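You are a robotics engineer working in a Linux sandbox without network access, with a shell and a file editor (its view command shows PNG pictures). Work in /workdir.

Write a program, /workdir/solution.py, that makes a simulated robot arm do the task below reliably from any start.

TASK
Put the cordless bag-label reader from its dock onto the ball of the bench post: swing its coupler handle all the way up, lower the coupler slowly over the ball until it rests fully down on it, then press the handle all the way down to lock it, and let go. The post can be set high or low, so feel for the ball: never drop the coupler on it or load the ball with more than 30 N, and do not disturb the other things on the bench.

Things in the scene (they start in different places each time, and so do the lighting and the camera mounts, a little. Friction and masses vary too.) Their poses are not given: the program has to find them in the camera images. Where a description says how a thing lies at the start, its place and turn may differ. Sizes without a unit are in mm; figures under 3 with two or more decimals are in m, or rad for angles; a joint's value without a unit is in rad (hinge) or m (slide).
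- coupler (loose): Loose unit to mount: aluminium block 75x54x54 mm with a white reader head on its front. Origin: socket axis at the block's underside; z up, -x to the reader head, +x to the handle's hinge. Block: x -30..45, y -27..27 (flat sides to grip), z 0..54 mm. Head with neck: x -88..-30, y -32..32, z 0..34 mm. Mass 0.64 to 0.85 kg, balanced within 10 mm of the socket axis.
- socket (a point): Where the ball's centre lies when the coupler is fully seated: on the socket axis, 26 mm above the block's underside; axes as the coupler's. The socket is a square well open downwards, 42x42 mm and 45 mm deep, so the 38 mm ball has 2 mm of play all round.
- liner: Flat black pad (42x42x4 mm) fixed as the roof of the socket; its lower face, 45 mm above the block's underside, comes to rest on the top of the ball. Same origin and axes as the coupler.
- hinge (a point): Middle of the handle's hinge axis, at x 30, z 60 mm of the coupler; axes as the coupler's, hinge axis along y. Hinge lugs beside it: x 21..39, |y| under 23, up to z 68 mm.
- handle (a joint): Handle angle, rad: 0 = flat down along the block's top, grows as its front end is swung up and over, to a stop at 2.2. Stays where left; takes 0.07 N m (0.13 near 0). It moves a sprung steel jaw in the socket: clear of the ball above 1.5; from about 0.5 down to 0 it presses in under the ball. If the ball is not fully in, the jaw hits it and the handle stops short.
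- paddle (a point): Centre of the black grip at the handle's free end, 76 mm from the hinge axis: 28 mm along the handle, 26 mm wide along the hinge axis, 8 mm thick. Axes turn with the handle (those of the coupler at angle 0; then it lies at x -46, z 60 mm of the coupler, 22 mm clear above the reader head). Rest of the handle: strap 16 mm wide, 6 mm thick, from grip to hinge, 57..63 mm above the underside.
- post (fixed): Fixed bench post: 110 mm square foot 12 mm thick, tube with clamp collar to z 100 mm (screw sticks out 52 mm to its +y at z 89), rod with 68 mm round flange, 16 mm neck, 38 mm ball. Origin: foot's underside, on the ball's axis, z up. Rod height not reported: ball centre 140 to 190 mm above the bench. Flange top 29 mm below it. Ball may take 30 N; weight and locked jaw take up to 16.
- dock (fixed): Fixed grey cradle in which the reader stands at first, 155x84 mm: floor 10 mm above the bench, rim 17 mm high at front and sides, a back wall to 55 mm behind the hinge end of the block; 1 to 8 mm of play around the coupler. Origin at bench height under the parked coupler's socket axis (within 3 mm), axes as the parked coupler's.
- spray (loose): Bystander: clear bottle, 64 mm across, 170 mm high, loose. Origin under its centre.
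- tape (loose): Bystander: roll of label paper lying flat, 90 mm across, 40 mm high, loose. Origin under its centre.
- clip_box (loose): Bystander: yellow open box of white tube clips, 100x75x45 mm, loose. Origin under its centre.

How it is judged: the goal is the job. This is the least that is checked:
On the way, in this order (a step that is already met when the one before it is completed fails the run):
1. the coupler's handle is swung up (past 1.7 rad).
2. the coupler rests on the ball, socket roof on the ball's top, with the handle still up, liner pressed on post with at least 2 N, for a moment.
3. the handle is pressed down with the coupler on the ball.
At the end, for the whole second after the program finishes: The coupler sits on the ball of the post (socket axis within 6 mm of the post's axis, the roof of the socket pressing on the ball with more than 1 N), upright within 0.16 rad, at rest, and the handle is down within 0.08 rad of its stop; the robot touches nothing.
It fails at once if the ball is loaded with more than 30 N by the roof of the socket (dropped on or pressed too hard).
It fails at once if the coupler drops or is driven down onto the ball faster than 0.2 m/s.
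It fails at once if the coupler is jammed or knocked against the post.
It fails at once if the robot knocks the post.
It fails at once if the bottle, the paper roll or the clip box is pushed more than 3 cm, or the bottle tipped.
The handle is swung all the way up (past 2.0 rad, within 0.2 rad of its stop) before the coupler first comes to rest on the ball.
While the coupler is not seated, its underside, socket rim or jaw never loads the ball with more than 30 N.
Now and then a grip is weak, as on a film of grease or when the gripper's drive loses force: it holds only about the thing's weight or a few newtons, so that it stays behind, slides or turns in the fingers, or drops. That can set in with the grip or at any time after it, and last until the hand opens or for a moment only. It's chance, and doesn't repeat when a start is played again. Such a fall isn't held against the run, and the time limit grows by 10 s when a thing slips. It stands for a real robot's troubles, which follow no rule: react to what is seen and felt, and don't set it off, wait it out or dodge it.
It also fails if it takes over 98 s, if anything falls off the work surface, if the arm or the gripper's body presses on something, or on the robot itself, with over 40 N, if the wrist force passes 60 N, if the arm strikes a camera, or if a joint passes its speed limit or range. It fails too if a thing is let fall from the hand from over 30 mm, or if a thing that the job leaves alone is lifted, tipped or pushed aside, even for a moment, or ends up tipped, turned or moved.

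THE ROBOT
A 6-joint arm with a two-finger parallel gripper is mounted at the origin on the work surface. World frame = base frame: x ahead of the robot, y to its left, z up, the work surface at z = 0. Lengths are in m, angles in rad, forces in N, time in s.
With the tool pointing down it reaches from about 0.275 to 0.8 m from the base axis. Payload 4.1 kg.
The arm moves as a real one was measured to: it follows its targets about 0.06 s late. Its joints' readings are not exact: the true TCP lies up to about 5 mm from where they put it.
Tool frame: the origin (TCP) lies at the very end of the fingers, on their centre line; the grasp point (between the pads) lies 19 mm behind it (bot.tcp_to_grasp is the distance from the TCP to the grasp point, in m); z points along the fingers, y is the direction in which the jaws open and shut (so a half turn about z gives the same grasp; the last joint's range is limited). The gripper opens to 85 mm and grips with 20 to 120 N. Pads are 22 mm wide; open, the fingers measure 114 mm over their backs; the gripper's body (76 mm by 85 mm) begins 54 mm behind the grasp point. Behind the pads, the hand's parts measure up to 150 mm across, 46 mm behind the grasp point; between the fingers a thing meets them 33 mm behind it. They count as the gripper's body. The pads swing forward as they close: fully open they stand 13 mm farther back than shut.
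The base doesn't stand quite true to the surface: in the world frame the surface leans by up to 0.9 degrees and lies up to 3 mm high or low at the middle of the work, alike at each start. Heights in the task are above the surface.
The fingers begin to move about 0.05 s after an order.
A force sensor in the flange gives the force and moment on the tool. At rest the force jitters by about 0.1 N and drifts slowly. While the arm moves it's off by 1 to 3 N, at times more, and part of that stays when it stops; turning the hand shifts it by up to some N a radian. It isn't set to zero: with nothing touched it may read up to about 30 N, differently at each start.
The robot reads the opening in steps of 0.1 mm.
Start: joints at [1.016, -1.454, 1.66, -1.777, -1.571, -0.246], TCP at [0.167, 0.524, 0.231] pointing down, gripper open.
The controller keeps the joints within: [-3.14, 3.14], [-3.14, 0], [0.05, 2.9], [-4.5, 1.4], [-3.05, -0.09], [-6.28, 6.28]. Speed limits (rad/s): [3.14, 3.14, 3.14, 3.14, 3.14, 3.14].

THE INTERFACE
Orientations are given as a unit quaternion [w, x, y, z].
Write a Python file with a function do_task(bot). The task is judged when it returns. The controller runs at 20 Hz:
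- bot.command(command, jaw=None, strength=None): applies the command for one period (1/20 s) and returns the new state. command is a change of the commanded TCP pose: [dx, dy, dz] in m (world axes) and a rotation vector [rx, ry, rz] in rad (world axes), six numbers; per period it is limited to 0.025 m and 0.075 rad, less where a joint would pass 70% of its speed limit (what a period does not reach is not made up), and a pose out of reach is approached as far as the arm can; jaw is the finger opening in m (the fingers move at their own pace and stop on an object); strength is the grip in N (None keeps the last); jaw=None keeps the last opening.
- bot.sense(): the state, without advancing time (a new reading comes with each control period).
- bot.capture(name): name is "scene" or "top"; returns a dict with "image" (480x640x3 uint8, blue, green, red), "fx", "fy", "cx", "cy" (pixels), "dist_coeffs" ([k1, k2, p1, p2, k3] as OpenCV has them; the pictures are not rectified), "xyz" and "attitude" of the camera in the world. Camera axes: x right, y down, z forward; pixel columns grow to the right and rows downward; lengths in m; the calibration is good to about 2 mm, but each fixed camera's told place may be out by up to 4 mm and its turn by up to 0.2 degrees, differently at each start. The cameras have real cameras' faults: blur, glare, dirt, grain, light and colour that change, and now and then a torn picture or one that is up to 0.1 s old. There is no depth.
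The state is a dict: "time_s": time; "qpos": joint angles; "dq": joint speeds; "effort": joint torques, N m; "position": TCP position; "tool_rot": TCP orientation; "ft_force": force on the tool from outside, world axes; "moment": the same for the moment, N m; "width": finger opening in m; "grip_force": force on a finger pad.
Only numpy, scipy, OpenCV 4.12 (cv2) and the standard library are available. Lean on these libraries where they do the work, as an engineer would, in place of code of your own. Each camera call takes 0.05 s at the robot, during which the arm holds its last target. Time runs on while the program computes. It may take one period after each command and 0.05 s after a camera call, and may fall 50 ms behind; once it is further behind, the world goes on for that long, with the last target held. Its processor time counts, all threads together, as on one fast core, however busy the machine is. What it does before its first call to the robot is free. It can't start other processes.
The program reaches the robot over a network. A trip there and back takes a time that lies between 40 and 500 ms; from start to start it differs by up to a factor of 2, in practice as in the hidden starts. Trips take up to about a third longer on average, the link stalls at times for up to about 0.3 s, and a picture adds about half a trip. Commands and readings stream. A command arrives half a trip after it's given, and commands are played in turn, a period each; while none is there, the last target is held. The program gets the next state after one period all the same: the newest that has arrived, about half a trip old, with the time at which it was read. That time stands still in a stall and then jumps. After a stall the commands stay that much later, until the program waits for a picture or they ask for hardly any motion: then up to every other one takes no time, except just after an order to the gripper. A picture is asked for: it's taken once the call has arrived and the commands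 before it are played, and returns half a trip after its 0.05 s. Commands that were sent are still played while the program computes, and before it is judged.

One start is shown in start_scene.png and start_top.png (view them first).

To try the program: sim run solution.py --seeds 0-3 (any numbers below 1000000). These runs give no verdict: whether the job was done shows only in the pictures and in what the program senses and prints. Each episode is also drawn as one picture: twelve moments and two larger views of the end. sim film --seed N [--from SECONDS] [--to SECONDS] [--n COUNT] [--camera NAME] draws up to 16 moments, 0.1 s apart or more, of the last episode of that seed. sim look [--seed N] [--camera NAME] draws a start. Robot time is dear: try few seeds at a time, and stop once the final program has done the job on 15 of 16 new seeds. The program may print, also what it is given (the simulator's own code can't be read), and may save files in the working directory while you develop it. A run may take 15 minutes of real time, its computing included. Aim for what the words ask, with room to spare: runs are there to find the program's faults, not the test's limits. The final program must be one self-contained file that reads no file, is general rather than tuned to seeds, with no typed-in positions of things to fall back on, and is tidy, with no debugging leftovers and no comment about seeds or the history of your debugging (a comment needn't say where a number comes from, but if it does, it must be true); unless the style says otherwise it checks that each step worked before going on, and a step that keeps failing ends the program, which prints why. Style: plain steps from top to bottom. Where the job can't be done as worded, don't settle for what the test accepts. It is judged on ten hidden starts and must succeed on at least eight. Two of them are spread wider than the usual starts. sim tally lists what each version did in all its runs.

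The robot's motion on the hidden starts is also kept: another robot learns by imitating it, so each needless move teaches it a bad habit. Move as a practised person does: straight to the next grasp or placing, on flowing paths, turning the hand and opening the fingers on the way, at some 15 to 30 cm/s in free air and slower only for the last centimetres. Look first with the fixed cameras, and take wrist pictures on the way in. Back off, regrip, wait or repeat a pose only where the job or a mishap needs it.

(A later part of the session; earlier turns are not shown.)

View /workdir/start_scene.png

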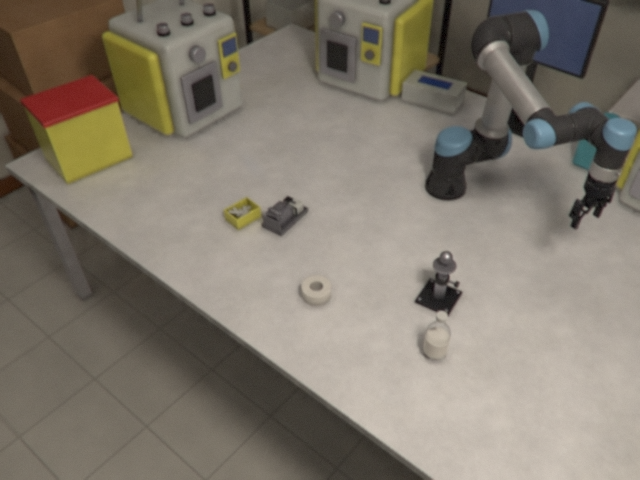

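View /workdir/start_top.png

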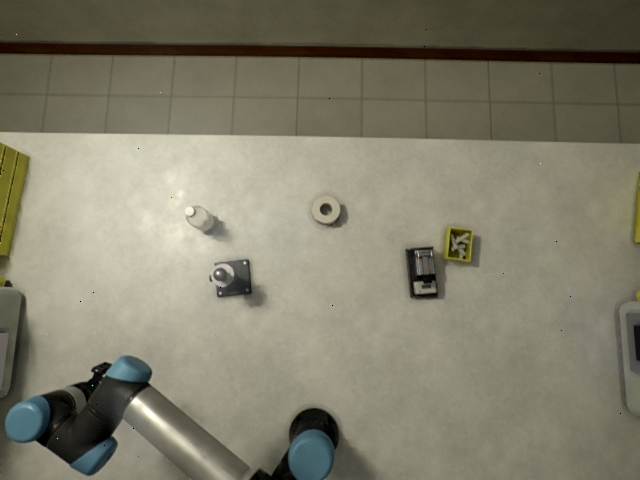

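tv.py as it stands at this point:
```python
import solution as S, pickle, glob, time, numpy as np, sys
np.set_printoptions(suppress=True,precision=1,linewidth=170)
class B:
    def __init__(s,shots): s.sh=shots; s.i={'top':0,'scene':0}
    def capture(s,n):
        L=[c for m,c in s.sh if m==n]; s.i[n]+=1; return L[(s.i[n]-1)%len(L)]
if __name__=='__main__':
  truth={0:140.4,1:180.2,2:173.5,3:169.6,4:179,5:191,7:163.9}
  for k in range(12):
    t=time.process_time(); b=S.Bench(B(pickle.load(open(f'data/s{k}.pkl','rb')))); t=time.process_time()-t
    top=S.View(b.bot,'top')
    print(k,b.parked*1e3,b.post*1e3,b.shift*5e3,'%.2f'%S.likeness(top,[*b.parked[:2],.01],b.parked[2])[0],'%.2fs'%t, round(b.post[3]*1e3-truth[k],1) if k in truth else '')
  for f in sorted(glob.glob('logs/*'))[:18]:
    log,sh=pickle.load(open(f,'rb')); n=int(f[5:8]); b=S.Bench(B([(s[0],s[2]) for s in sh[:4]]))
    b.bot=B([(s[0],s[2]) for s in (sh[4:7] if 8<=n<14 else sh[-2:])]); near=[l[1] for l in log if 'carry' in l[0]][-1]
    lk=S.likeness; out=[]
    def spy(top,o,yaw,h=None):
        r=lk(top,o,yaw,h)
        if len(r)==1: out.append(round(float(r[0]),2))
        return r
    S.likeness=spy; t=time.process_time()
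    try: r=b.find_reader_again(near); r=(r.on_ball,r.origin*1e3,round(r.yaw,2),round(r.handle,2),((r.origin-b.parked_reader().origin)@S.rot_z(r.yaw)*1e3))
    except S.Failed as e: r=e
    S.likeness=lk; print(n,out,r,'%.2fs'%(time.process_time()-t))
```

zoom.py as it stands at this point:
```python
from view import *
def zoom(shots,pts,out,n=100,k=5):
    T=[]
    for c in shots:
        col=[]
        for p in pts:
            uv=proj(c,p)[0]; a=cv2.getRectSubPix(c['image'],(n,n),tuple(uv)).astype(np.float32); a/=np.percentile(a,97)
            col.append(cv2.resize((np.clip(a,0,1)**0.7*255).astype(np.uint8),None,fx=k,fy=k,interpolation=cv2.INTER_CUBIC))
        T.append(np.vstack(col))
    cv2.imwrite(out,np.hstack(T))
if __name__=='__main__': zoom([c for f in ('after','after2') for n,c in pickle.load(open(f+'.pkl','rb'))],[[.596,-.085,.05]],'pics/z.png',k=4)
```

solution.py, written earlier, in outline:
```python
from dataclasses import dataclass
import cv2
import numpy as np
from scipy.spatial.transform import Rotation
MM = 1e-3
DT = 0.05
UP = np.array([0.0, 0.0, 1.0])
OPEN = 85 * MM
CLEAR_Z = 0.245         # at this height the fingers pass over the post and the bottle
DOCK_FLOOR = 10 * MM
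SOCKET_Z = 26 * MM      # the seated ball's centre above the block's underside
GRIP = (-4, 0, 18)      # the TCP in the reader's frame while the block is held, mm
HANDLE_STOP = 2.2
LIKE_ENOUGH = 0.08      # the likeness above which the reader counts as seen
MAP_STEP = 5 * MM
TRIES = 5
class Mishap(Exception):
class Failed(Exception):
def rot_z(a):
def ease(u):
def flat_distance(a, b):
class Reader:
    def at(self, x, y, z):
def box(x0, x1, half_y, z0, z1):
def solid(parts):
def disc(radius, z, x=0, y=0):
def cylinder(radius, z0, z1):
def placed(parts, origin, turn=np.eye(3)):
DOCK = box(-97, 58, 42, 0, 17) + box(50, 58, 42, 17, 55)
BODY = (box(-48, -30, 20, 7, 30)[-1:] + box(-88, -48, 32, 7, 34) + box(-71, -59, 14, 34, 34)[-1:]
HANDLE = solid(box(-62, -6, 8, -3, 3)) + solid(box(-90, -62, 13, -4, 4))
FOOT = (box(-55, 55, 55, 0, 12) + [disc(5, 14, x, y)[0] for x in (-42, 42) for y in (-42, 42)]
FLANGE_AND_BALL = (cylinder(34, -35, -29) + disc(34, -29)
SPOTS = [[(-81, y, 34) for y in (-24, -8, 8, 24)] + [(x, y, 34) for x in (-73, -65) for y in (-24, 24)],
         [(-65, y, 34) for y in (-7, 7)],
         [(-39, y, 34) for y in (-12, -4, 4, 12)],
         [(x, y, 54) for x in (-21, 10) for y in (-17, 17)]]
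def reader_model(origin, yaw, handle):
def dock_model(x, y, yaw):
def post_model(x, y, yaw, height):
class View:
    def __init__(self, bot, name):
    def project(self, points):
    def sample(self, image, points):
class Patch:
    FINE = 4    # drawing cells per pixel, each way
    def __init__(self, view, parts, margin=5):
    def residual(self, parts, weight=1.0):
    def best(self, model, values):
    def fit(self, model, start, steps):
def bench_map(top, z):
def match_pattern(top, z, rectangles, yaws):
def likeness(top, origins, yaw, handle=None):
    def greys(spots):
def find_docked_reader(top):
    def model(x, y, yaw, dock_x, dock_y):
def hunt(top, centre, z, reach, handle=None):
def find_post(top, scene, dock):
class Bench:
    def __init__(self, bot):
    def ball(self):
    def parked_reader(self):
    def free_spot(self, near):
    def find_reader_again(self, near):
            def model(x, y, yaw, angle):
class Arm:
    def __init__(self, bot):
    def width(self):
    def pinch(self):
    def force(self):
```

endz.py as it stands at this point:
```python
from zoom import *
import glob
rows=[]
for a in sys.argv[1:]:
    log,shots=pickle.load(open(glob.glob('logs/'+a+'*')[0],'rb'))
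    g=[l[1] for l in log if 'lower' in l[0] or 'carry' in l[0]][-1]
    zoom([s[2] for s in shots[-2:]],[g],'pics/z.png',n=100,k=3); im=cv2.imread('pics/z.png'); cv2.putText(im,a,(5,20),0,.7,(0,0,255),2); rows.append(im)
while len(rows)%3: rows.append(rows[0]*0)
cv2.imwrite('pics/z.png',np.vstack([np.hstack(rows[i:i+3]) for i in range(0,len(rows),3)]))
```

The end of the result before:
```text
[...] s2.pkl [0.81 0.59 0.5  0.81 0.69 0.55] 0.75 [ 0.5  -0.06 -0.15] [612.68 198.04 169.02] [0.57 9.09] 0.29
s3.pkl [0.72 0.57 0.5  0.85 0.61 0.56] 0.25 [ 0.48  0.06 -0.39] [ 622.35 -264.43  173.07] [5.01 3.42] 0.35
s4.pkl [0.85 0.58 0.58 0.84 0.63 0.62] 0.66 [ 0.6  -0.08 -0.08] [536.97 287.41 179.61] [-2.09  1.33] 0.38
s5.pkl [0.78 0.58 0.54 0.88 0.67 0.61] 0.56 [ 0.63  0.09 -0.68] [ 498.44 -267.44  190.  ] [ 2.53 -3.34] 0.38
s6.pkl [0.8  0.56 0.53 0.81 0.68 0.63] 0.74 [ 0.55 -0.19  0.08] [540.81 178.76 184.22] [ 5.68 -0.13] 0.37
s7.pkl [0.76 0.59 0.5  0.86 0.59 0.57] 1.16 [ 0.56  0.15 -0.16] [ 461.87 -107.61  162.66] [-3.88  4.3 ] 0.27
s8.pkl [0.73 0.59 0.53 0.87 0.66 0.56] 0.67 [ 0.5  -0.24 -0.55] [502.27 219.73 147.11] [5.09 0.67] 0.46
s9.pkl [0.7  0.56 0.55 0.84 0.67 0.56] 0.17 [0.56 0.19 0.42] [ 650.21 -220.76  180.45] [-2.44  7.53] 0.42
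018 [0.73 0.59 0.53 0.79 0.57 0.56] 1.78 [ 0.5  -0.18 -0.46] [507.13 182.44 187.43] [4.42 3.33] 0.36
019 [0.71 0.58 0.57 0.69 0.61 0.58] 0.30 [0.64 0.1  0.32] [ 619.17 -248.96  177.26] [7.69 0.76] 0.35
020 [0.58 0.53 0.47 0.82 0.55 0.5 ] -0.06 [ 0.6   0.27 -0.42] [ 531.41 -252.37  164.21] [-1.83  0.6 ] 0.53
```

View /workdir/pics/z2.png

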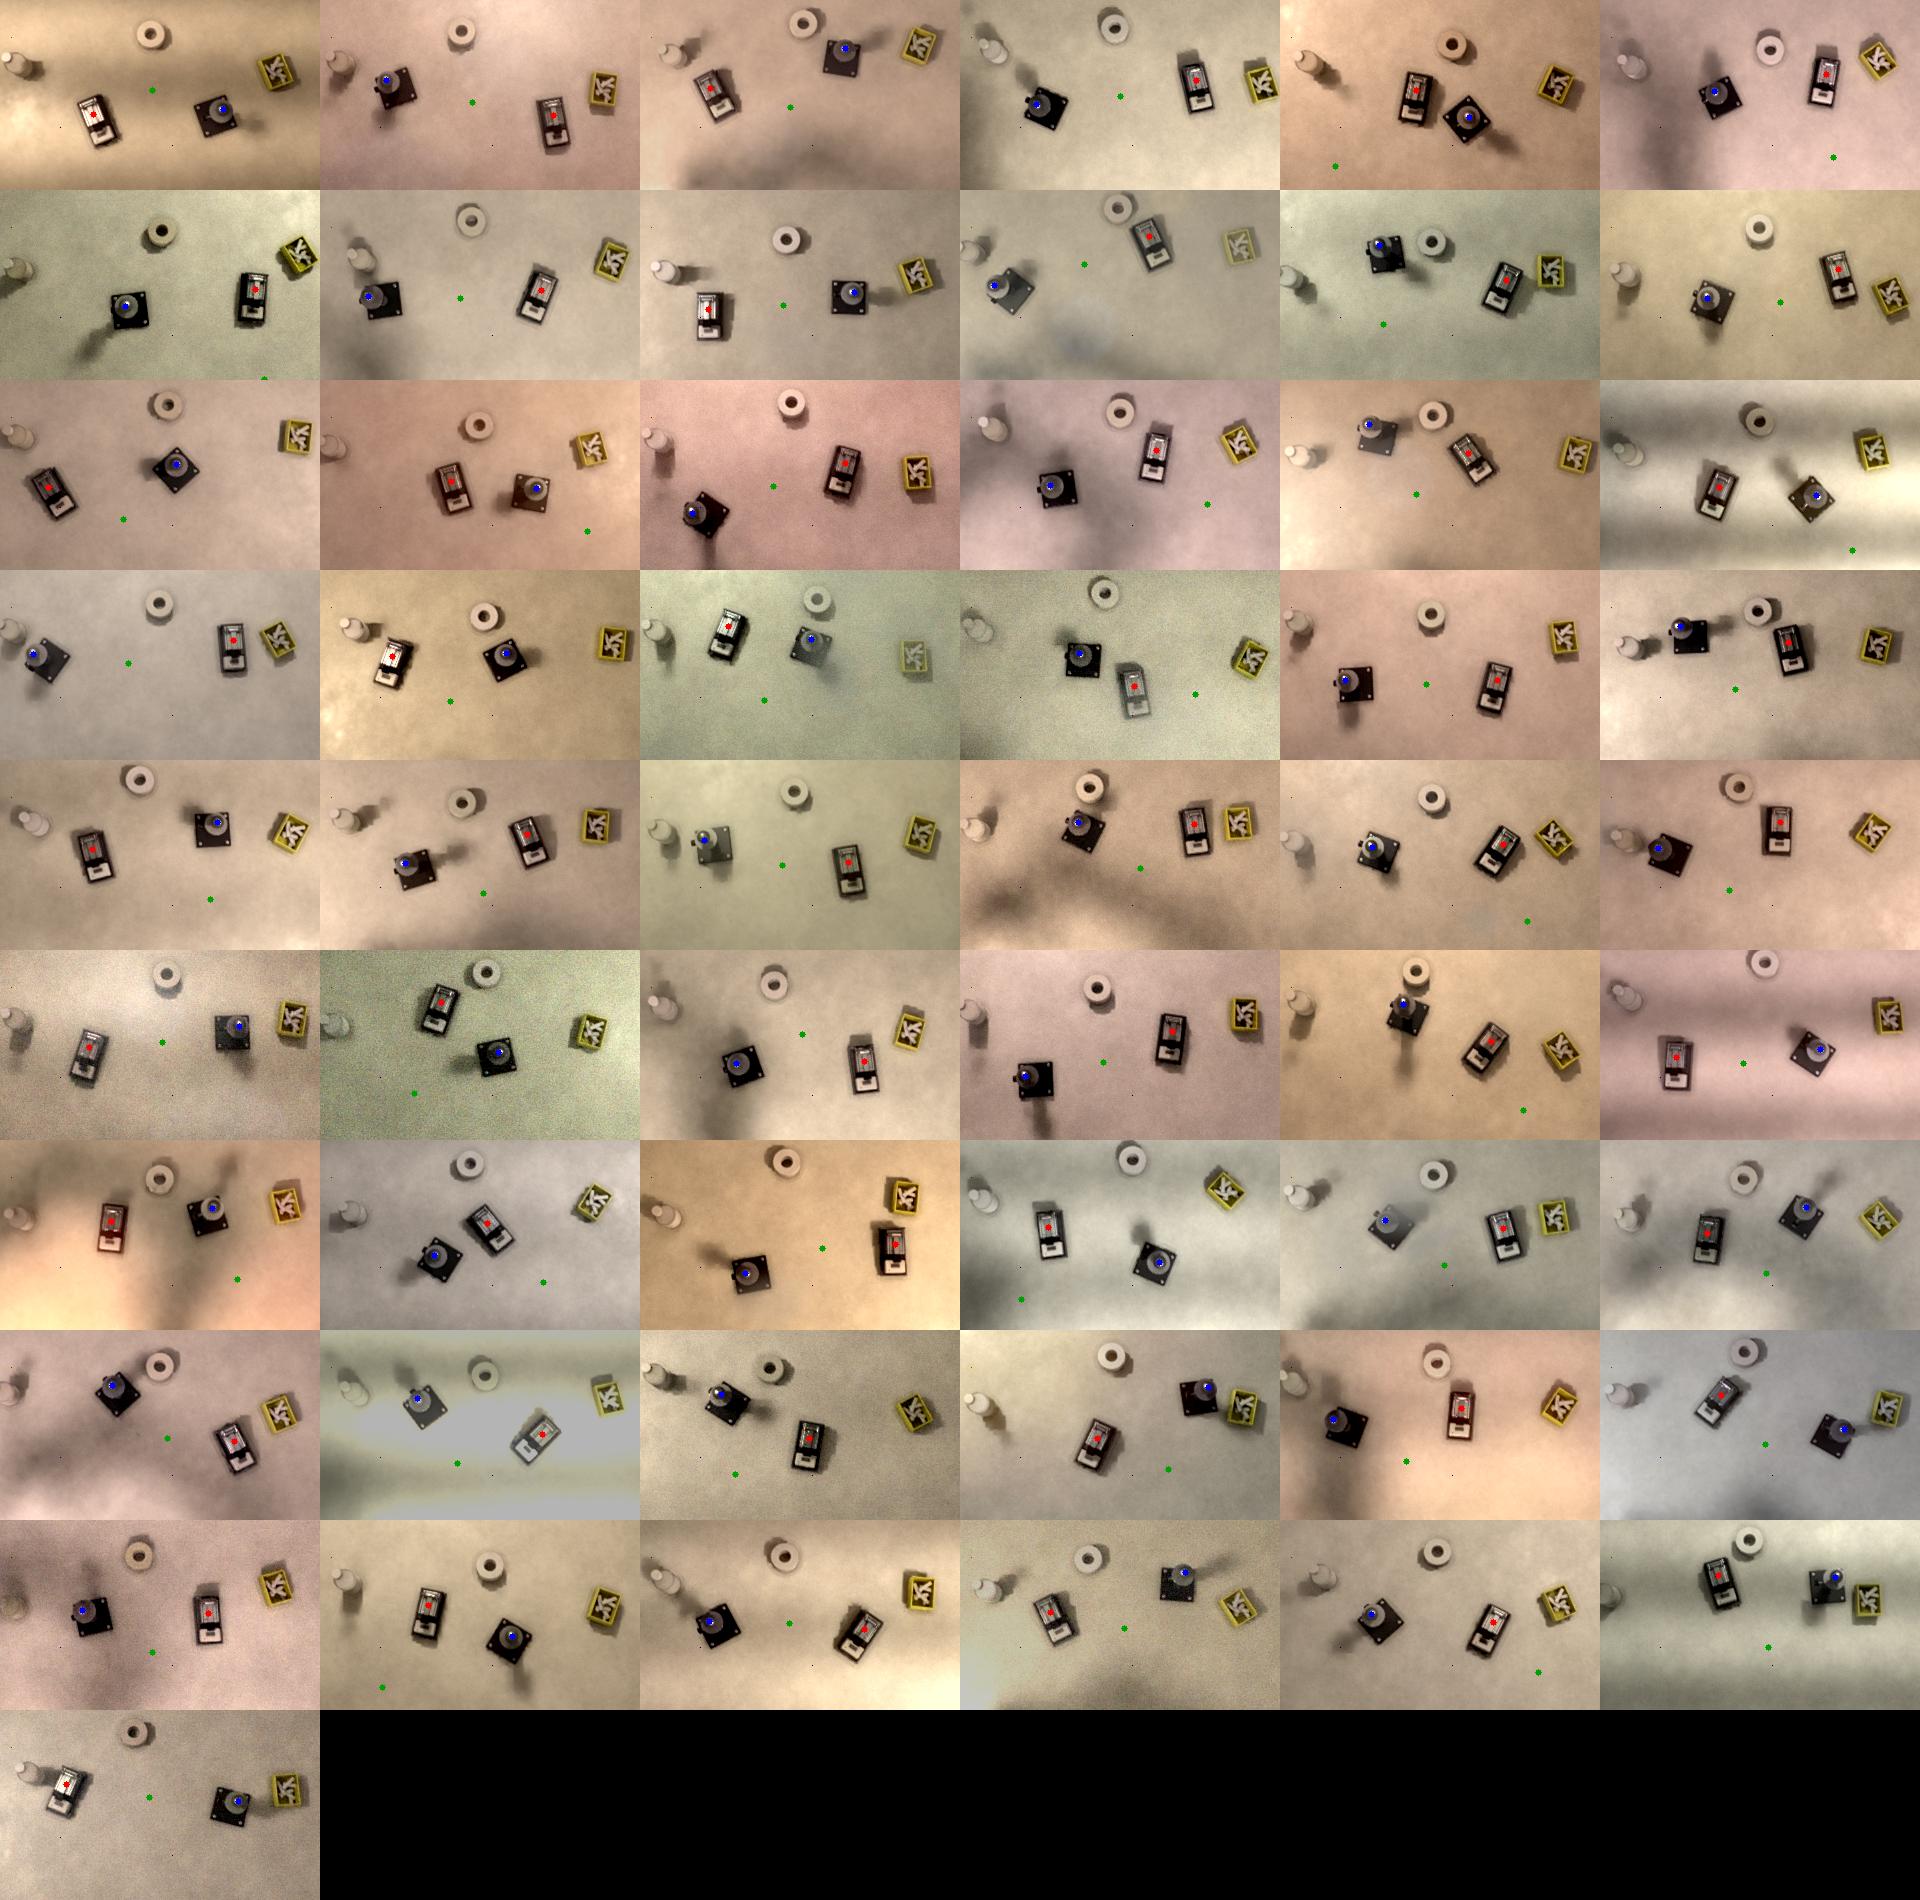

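```bash
cd /workdir; cat > tv3.py <<'E'
from solution import *
import pickle,glob
from tv import B
from zoom import zoom
np.set_printoptions(precision=2,suppress=True,linewidth=200)
sets=[(f[5:],pickle.load(open(f,'rb'))) for f in sorted(glob.glob('data/*'))]+[(f[5:8],[(s[0],s[2]) for s in pickle.load(open(f,'rb'))[1][:6]]) for f in sorted(glob.glob('logs/*'))[18:21]]
Z=[]
for n,sh in sets:
    bb=B(sh); b=Bench(bb); top=b.top; scene=View(bb,'scene'); out=[]
    for score,*start in match_pattern(top, 0.012, [(-55, 55, 55, 0), (-25, 25, 25, 0.35)], np.arange(0, np.pi / 2, np.pi / 24)):
        if flat_distance(start,b.dock)<.1: continue
        steps=[.0015,.0015,.03]; patch = Patch(top, post_model(*start, 0.165)); q=patch.fit(post_model, [*start, 0.165], steps + [8 * MM]); m1=patch.residual(post_model(*q)).std()
        patch = Patch(scene, post_model(*q[:3], 0.19), 6); h = patch.best(lambda h: post_model(*q[:3], h), np.arange(0.135, 0.2, 5 * MM)); q2=patch.fit(post_model, [*q[:3], h], steps + [2 * MM])
        out.append('[%.2f %.2f s%.2f %.2f %.2f]'%(*start[:2],score,m1,patch.residual(post_model(*q2)).std()))
    print(n,*out)
    if n in('020','g07190.pkl','g58880.pkl','g25041.pkl'):
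        zoom([sh[0][1]],[[*b.parked[:2],.03]],'pics/z.png',n=70,k=6); Z.append(cv2.imread('pics/z.png')); print([top.sample(top.grey,np.array([[[*b.parked[:2],.01]]])+np.array(s)*1e-3@rot_z(b.parked[2]).T)[0] for s in SPOTS])
cv2.imwrite('pics/z.png',np.hstack(Z))
E
OMP_NUM_THREADS=1 OPENBLAS_NUM_THREADS=1 python3 tv3.py
```

View /workdir/pics/z.png

```text
g01658.pkl [0.49 -0.19 s0.85 0.32 0.29] [0.67 0.42 s0.59 0.66 0.69]
g03228.pkl [0.57 0.24 s0.81 0.36 0.26] [0.62 0.43 s0.63 0.59 0.79]
g07190.pkl [0.64 -0.14 s0.89 0.29 0.22] [0.31 -0.07 s0.65 0.67 0.75]
[array([1.43, 1.47, 1.49, 1.47, 1.42, 1.52, 1.39, 1.49], dtype=float32), array([0.72, 0.72], dtype=float32), array([0.09, 0.24, 0.28, 0.28], dtype=float32), array([0.97, 1.  , 0.95, 1.08], dtype=float32)]
g09416.pkl [0.48 0.23 s0.86 0.29 0.42] [0.35 0.55 s0.71 0.62 0.53]
g15102.pkl [0.45 -0.11 s0.82 0.47 0.32] [0.68 -0.09 s0.57 0.67 0.88]
g20934.pkl [0.55 0.13 s0.85 0.28 0.40] [0.39 0.31 s0.65 0.67 0.58]
g23963.pkl [0.47 0.09 s0.81 0.36 0.25] [0.55 0.47 s0.59 0.66 0.63]
g24752.pkl [0.49 0.31 s0.81 0.29 0.56] [0.26 0.35 s0.52 0.69 0.66]
g25041.pkl [0.52 -0.19 s0.84 0.38 0.29] [0.60 -0.44 s0.48 0.70 0.72]
[array([1.49, 1.63, 1.67, 1.54, 1.5 , 1.69, 1.29, 1.65], dtype=float32), array([0.72, 0.77], dtype=float32), array([0.02, 0.02, 0.08, 0.05], dtype=float32), array([1.52, 1.61, 1.55, 1.64], dtype=float32)]
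g27426.pkl [0.52 0.32 s0.76 0.41 0.50] [0.65 -0.43 s0.69 0.69 0.54]
g39807.pkl [0.64 0.14 s0.79 0.37 0.29] [0.52 0.42 s0.55 0.64 0.86]
g41893.pkl [0.50 0.13 s0.78 0.45 0.26] [0.55 0.41 s0.58 0.61 0.74]
g42087.pkl [0.57 -0.06 s0.83 0.36 0.27] [0.30 0.37 s0.59 0.64 0.66]
g42897.pkl [0.48 -0.17 s0.75 0.36 0.25] [0.61 0.50 s0.53 0.67 0.70]
g45423.pkl [0.40 0.27 s0.84 0.34 0.28] [0.56 0.42 s0.61 0.54 0.80]
g45581.pkl [0.48 0.17 s0.78 0.35 0.39] [0.50 0.57 s0.66 0.64 0.32]
g47702.pkl [0.66 0.18 s0.77 0.46 0.27] [0.61 0.36 s0.49 0.64 0.75]
g52302.pkl [0.47 -0.16 s0.85 0.39 0.50] [0.52 0.46 s0.57 0.61 0.64]
g54463.pkl [0.54 0.34 s0.81 0.38 0.32] [0.70 -0.03 s0.51 0.51 0.79]
g58880.pkl [0.56 -0.10 s0.84 0.37 0.28] [0.67 0.37 s0.49 0.73 0.77]
[array([1.9 , 1.97, 2.02, 1.93, 1.93, 1.92, 1.86, 1.85], dtype=float32), array([0.85, 0.75], dtype=float32), array([0., 0., 0., 0.], dtype=float32), array([1.94, 2.08, 1.75, 2.05], dtype=float32)]
g58976.pkl [0.60 -0.06 s0.81 0.36 0.19] [0.55 -0.41 s0.66 0.64 0.61] [0.59 0.41 s0.56 0.64 0.64]
g59510.pkl [0.56 0.08 s0.86 0.30 0.76] [0.25 -0.34 s0.51 0.74 0.77]
g61157.pkl [0.46 0.27 s0.79 0.37 0.28] [0.64 0.46 s0.60 0.59 0.69]
g63920.pkl [0.66 0.22 s0.82 0.40 0.30] [0.64 0.39 s0.54 0.61 0.60]
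g65986.pkl [0.61 -0.17 s0.80 0.37 0.48] [0.33 0.31 s0.60 0.71 0.78]
g68558.pkl [0.51 0.17 s0.82 0.37 0.31] [0.26 -0.16 s0.61 0.64 0.68]
g69570.pkl [0.56 0.27 s0.76 0.53 0.22] [0.58 0.44 s0.56 0.65 0.82]
g73574.pkl [0.62 0.07 s0.81 0.44 0.33] [0.40 0.32 s0.68 0.53 0.45]
g76234.pkl [0.53 0.18 s0.72 0.46 0.17] [0.51 0.42 s0.61 0.61 0.78]
g79338.pkl [0.53 0.25 s0.86 0.25 0.26] [0.24 0.27 s0.54 0.76 0.74]
g80391.pkl [0.56 -0.25 s0.83 0.37 0.30] [0.58 0.44 s0.61 0.54 0.71]
g82968.pkl [0.50 -0.09 s0.86 0.34 0.26] [0.57 0.50 s0.55 0.69 0.68]
g86140.pkl [0.46 0.14 s0.82 0.29 0.28] [0.29 0.22 s0.64 0.66 0.90]
g86859.pkl [0.45 0.23 s0.86 0.36 0.30] [0.61 0.42 s0.59 0.58 0.88]
g88067.pkl [0.64 0.08 s0.80 0.47 0.44] [0.61 0.42 s0.60 0.58 0.79]
g89645.pkl [0.51 -0.21 s0.76 0.35 0.42] [0.29 -0.54 s0.58 0.70 0.85]
g89849.pkl [0.58 -0.18 s0.73 0.31 0.33] [0.75 0.28 s0.58 0.56 0.78]
g94272.pkl [0.47 0.10 s0.85 0.36 0.19] [0.77 0.01 s0.53 0.73 0.76]
g96385.pkl [0.43 0.13 s0.86 0.35 0.29] [0.64 0.45 s0.53 0.73 0.71]
g97938.pkl [0.43 -0.14 s0.83 0.37 0.35] [0.34 0.46 s0.63 0.70 0.48]
s0.pkl [0.57 0.12 s0.79 0.34 0.33] [0.32 -0.06 s0.67 0.62 0.75] [0.26 0.30 s0.65 0.51 0.56]
s1.pkl [0.60 -0.15 s0.83 0.29 0.29] [0.46 0.36 s0.67 0.60 0.43]
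s10.pkl [0.62 0.10 s0.83 0.37 0.28] [0.41 0.32 s0.62 0.65 0.41]
s11.pkl [0.61 0.17 s0.82 0.33 0.38] [0.34 0.51 s0.72 0.57 0.62]
s2.pkl [0.61 0.20 s0.81 0.39 0.34] [0.73 0.04 s0.55 0.67 0.76]
s3.pkl [0.62 -0.26 s0.85 0.29 0.30] [0.52 0.39 s0.56 0.61 0.77]
s4.pkl [0.54 0.29 s0.84 0.28 0.37] [0.33 0.32 s0.62 0.70 0.62]
s5.pkl [0.50 -0.26 s0.88 0.23 0.19] [0.65 0.40 s0.61 0.59 0.59]
s6.pkl [0.54 0.18 s0.81 0.32 0.36] [0.62 0.45 s0.68 0.54 0.48]
s7.pkl [0.46 -0.11 s0.86 0.29 0.24] [0.59 0.43 s0.57 0.61 0.73]
s8.pkl [0.50 0.22 s0.87 0.32 0.32] [0.51 -0.00 s0.56 0.62 0.85]
s9.pkl [0.65 -0.22 s0.84 0.27 0.34] [0.58 -0.44 s0.56 0.63 0.72]
018 [0.51 0.19 s0.79 0.36 0.21] [0.62 0.40 s0.56 0.66 0.78]
019 [0.62 -0.24 s0.69 0.44 0.46] [0.50 0.48 s0.58 0.74 0.82]
020 [0.53 -0.25 s0.82 0.31 0.25] [0.78 0.04 s0.55 0.70 0.66]
[array([1.69, 1.76, 1.85, 1.79, 1.69, 1.86, 1.63, 1.76], dtype=float32), array([0.91, 0.91], dtype=float32), array([0.05, 0.14, 0.34, 0.39], dtype=float32), array([2.03, 2.18, 1.62, 2.01], dtype=float32)]
```

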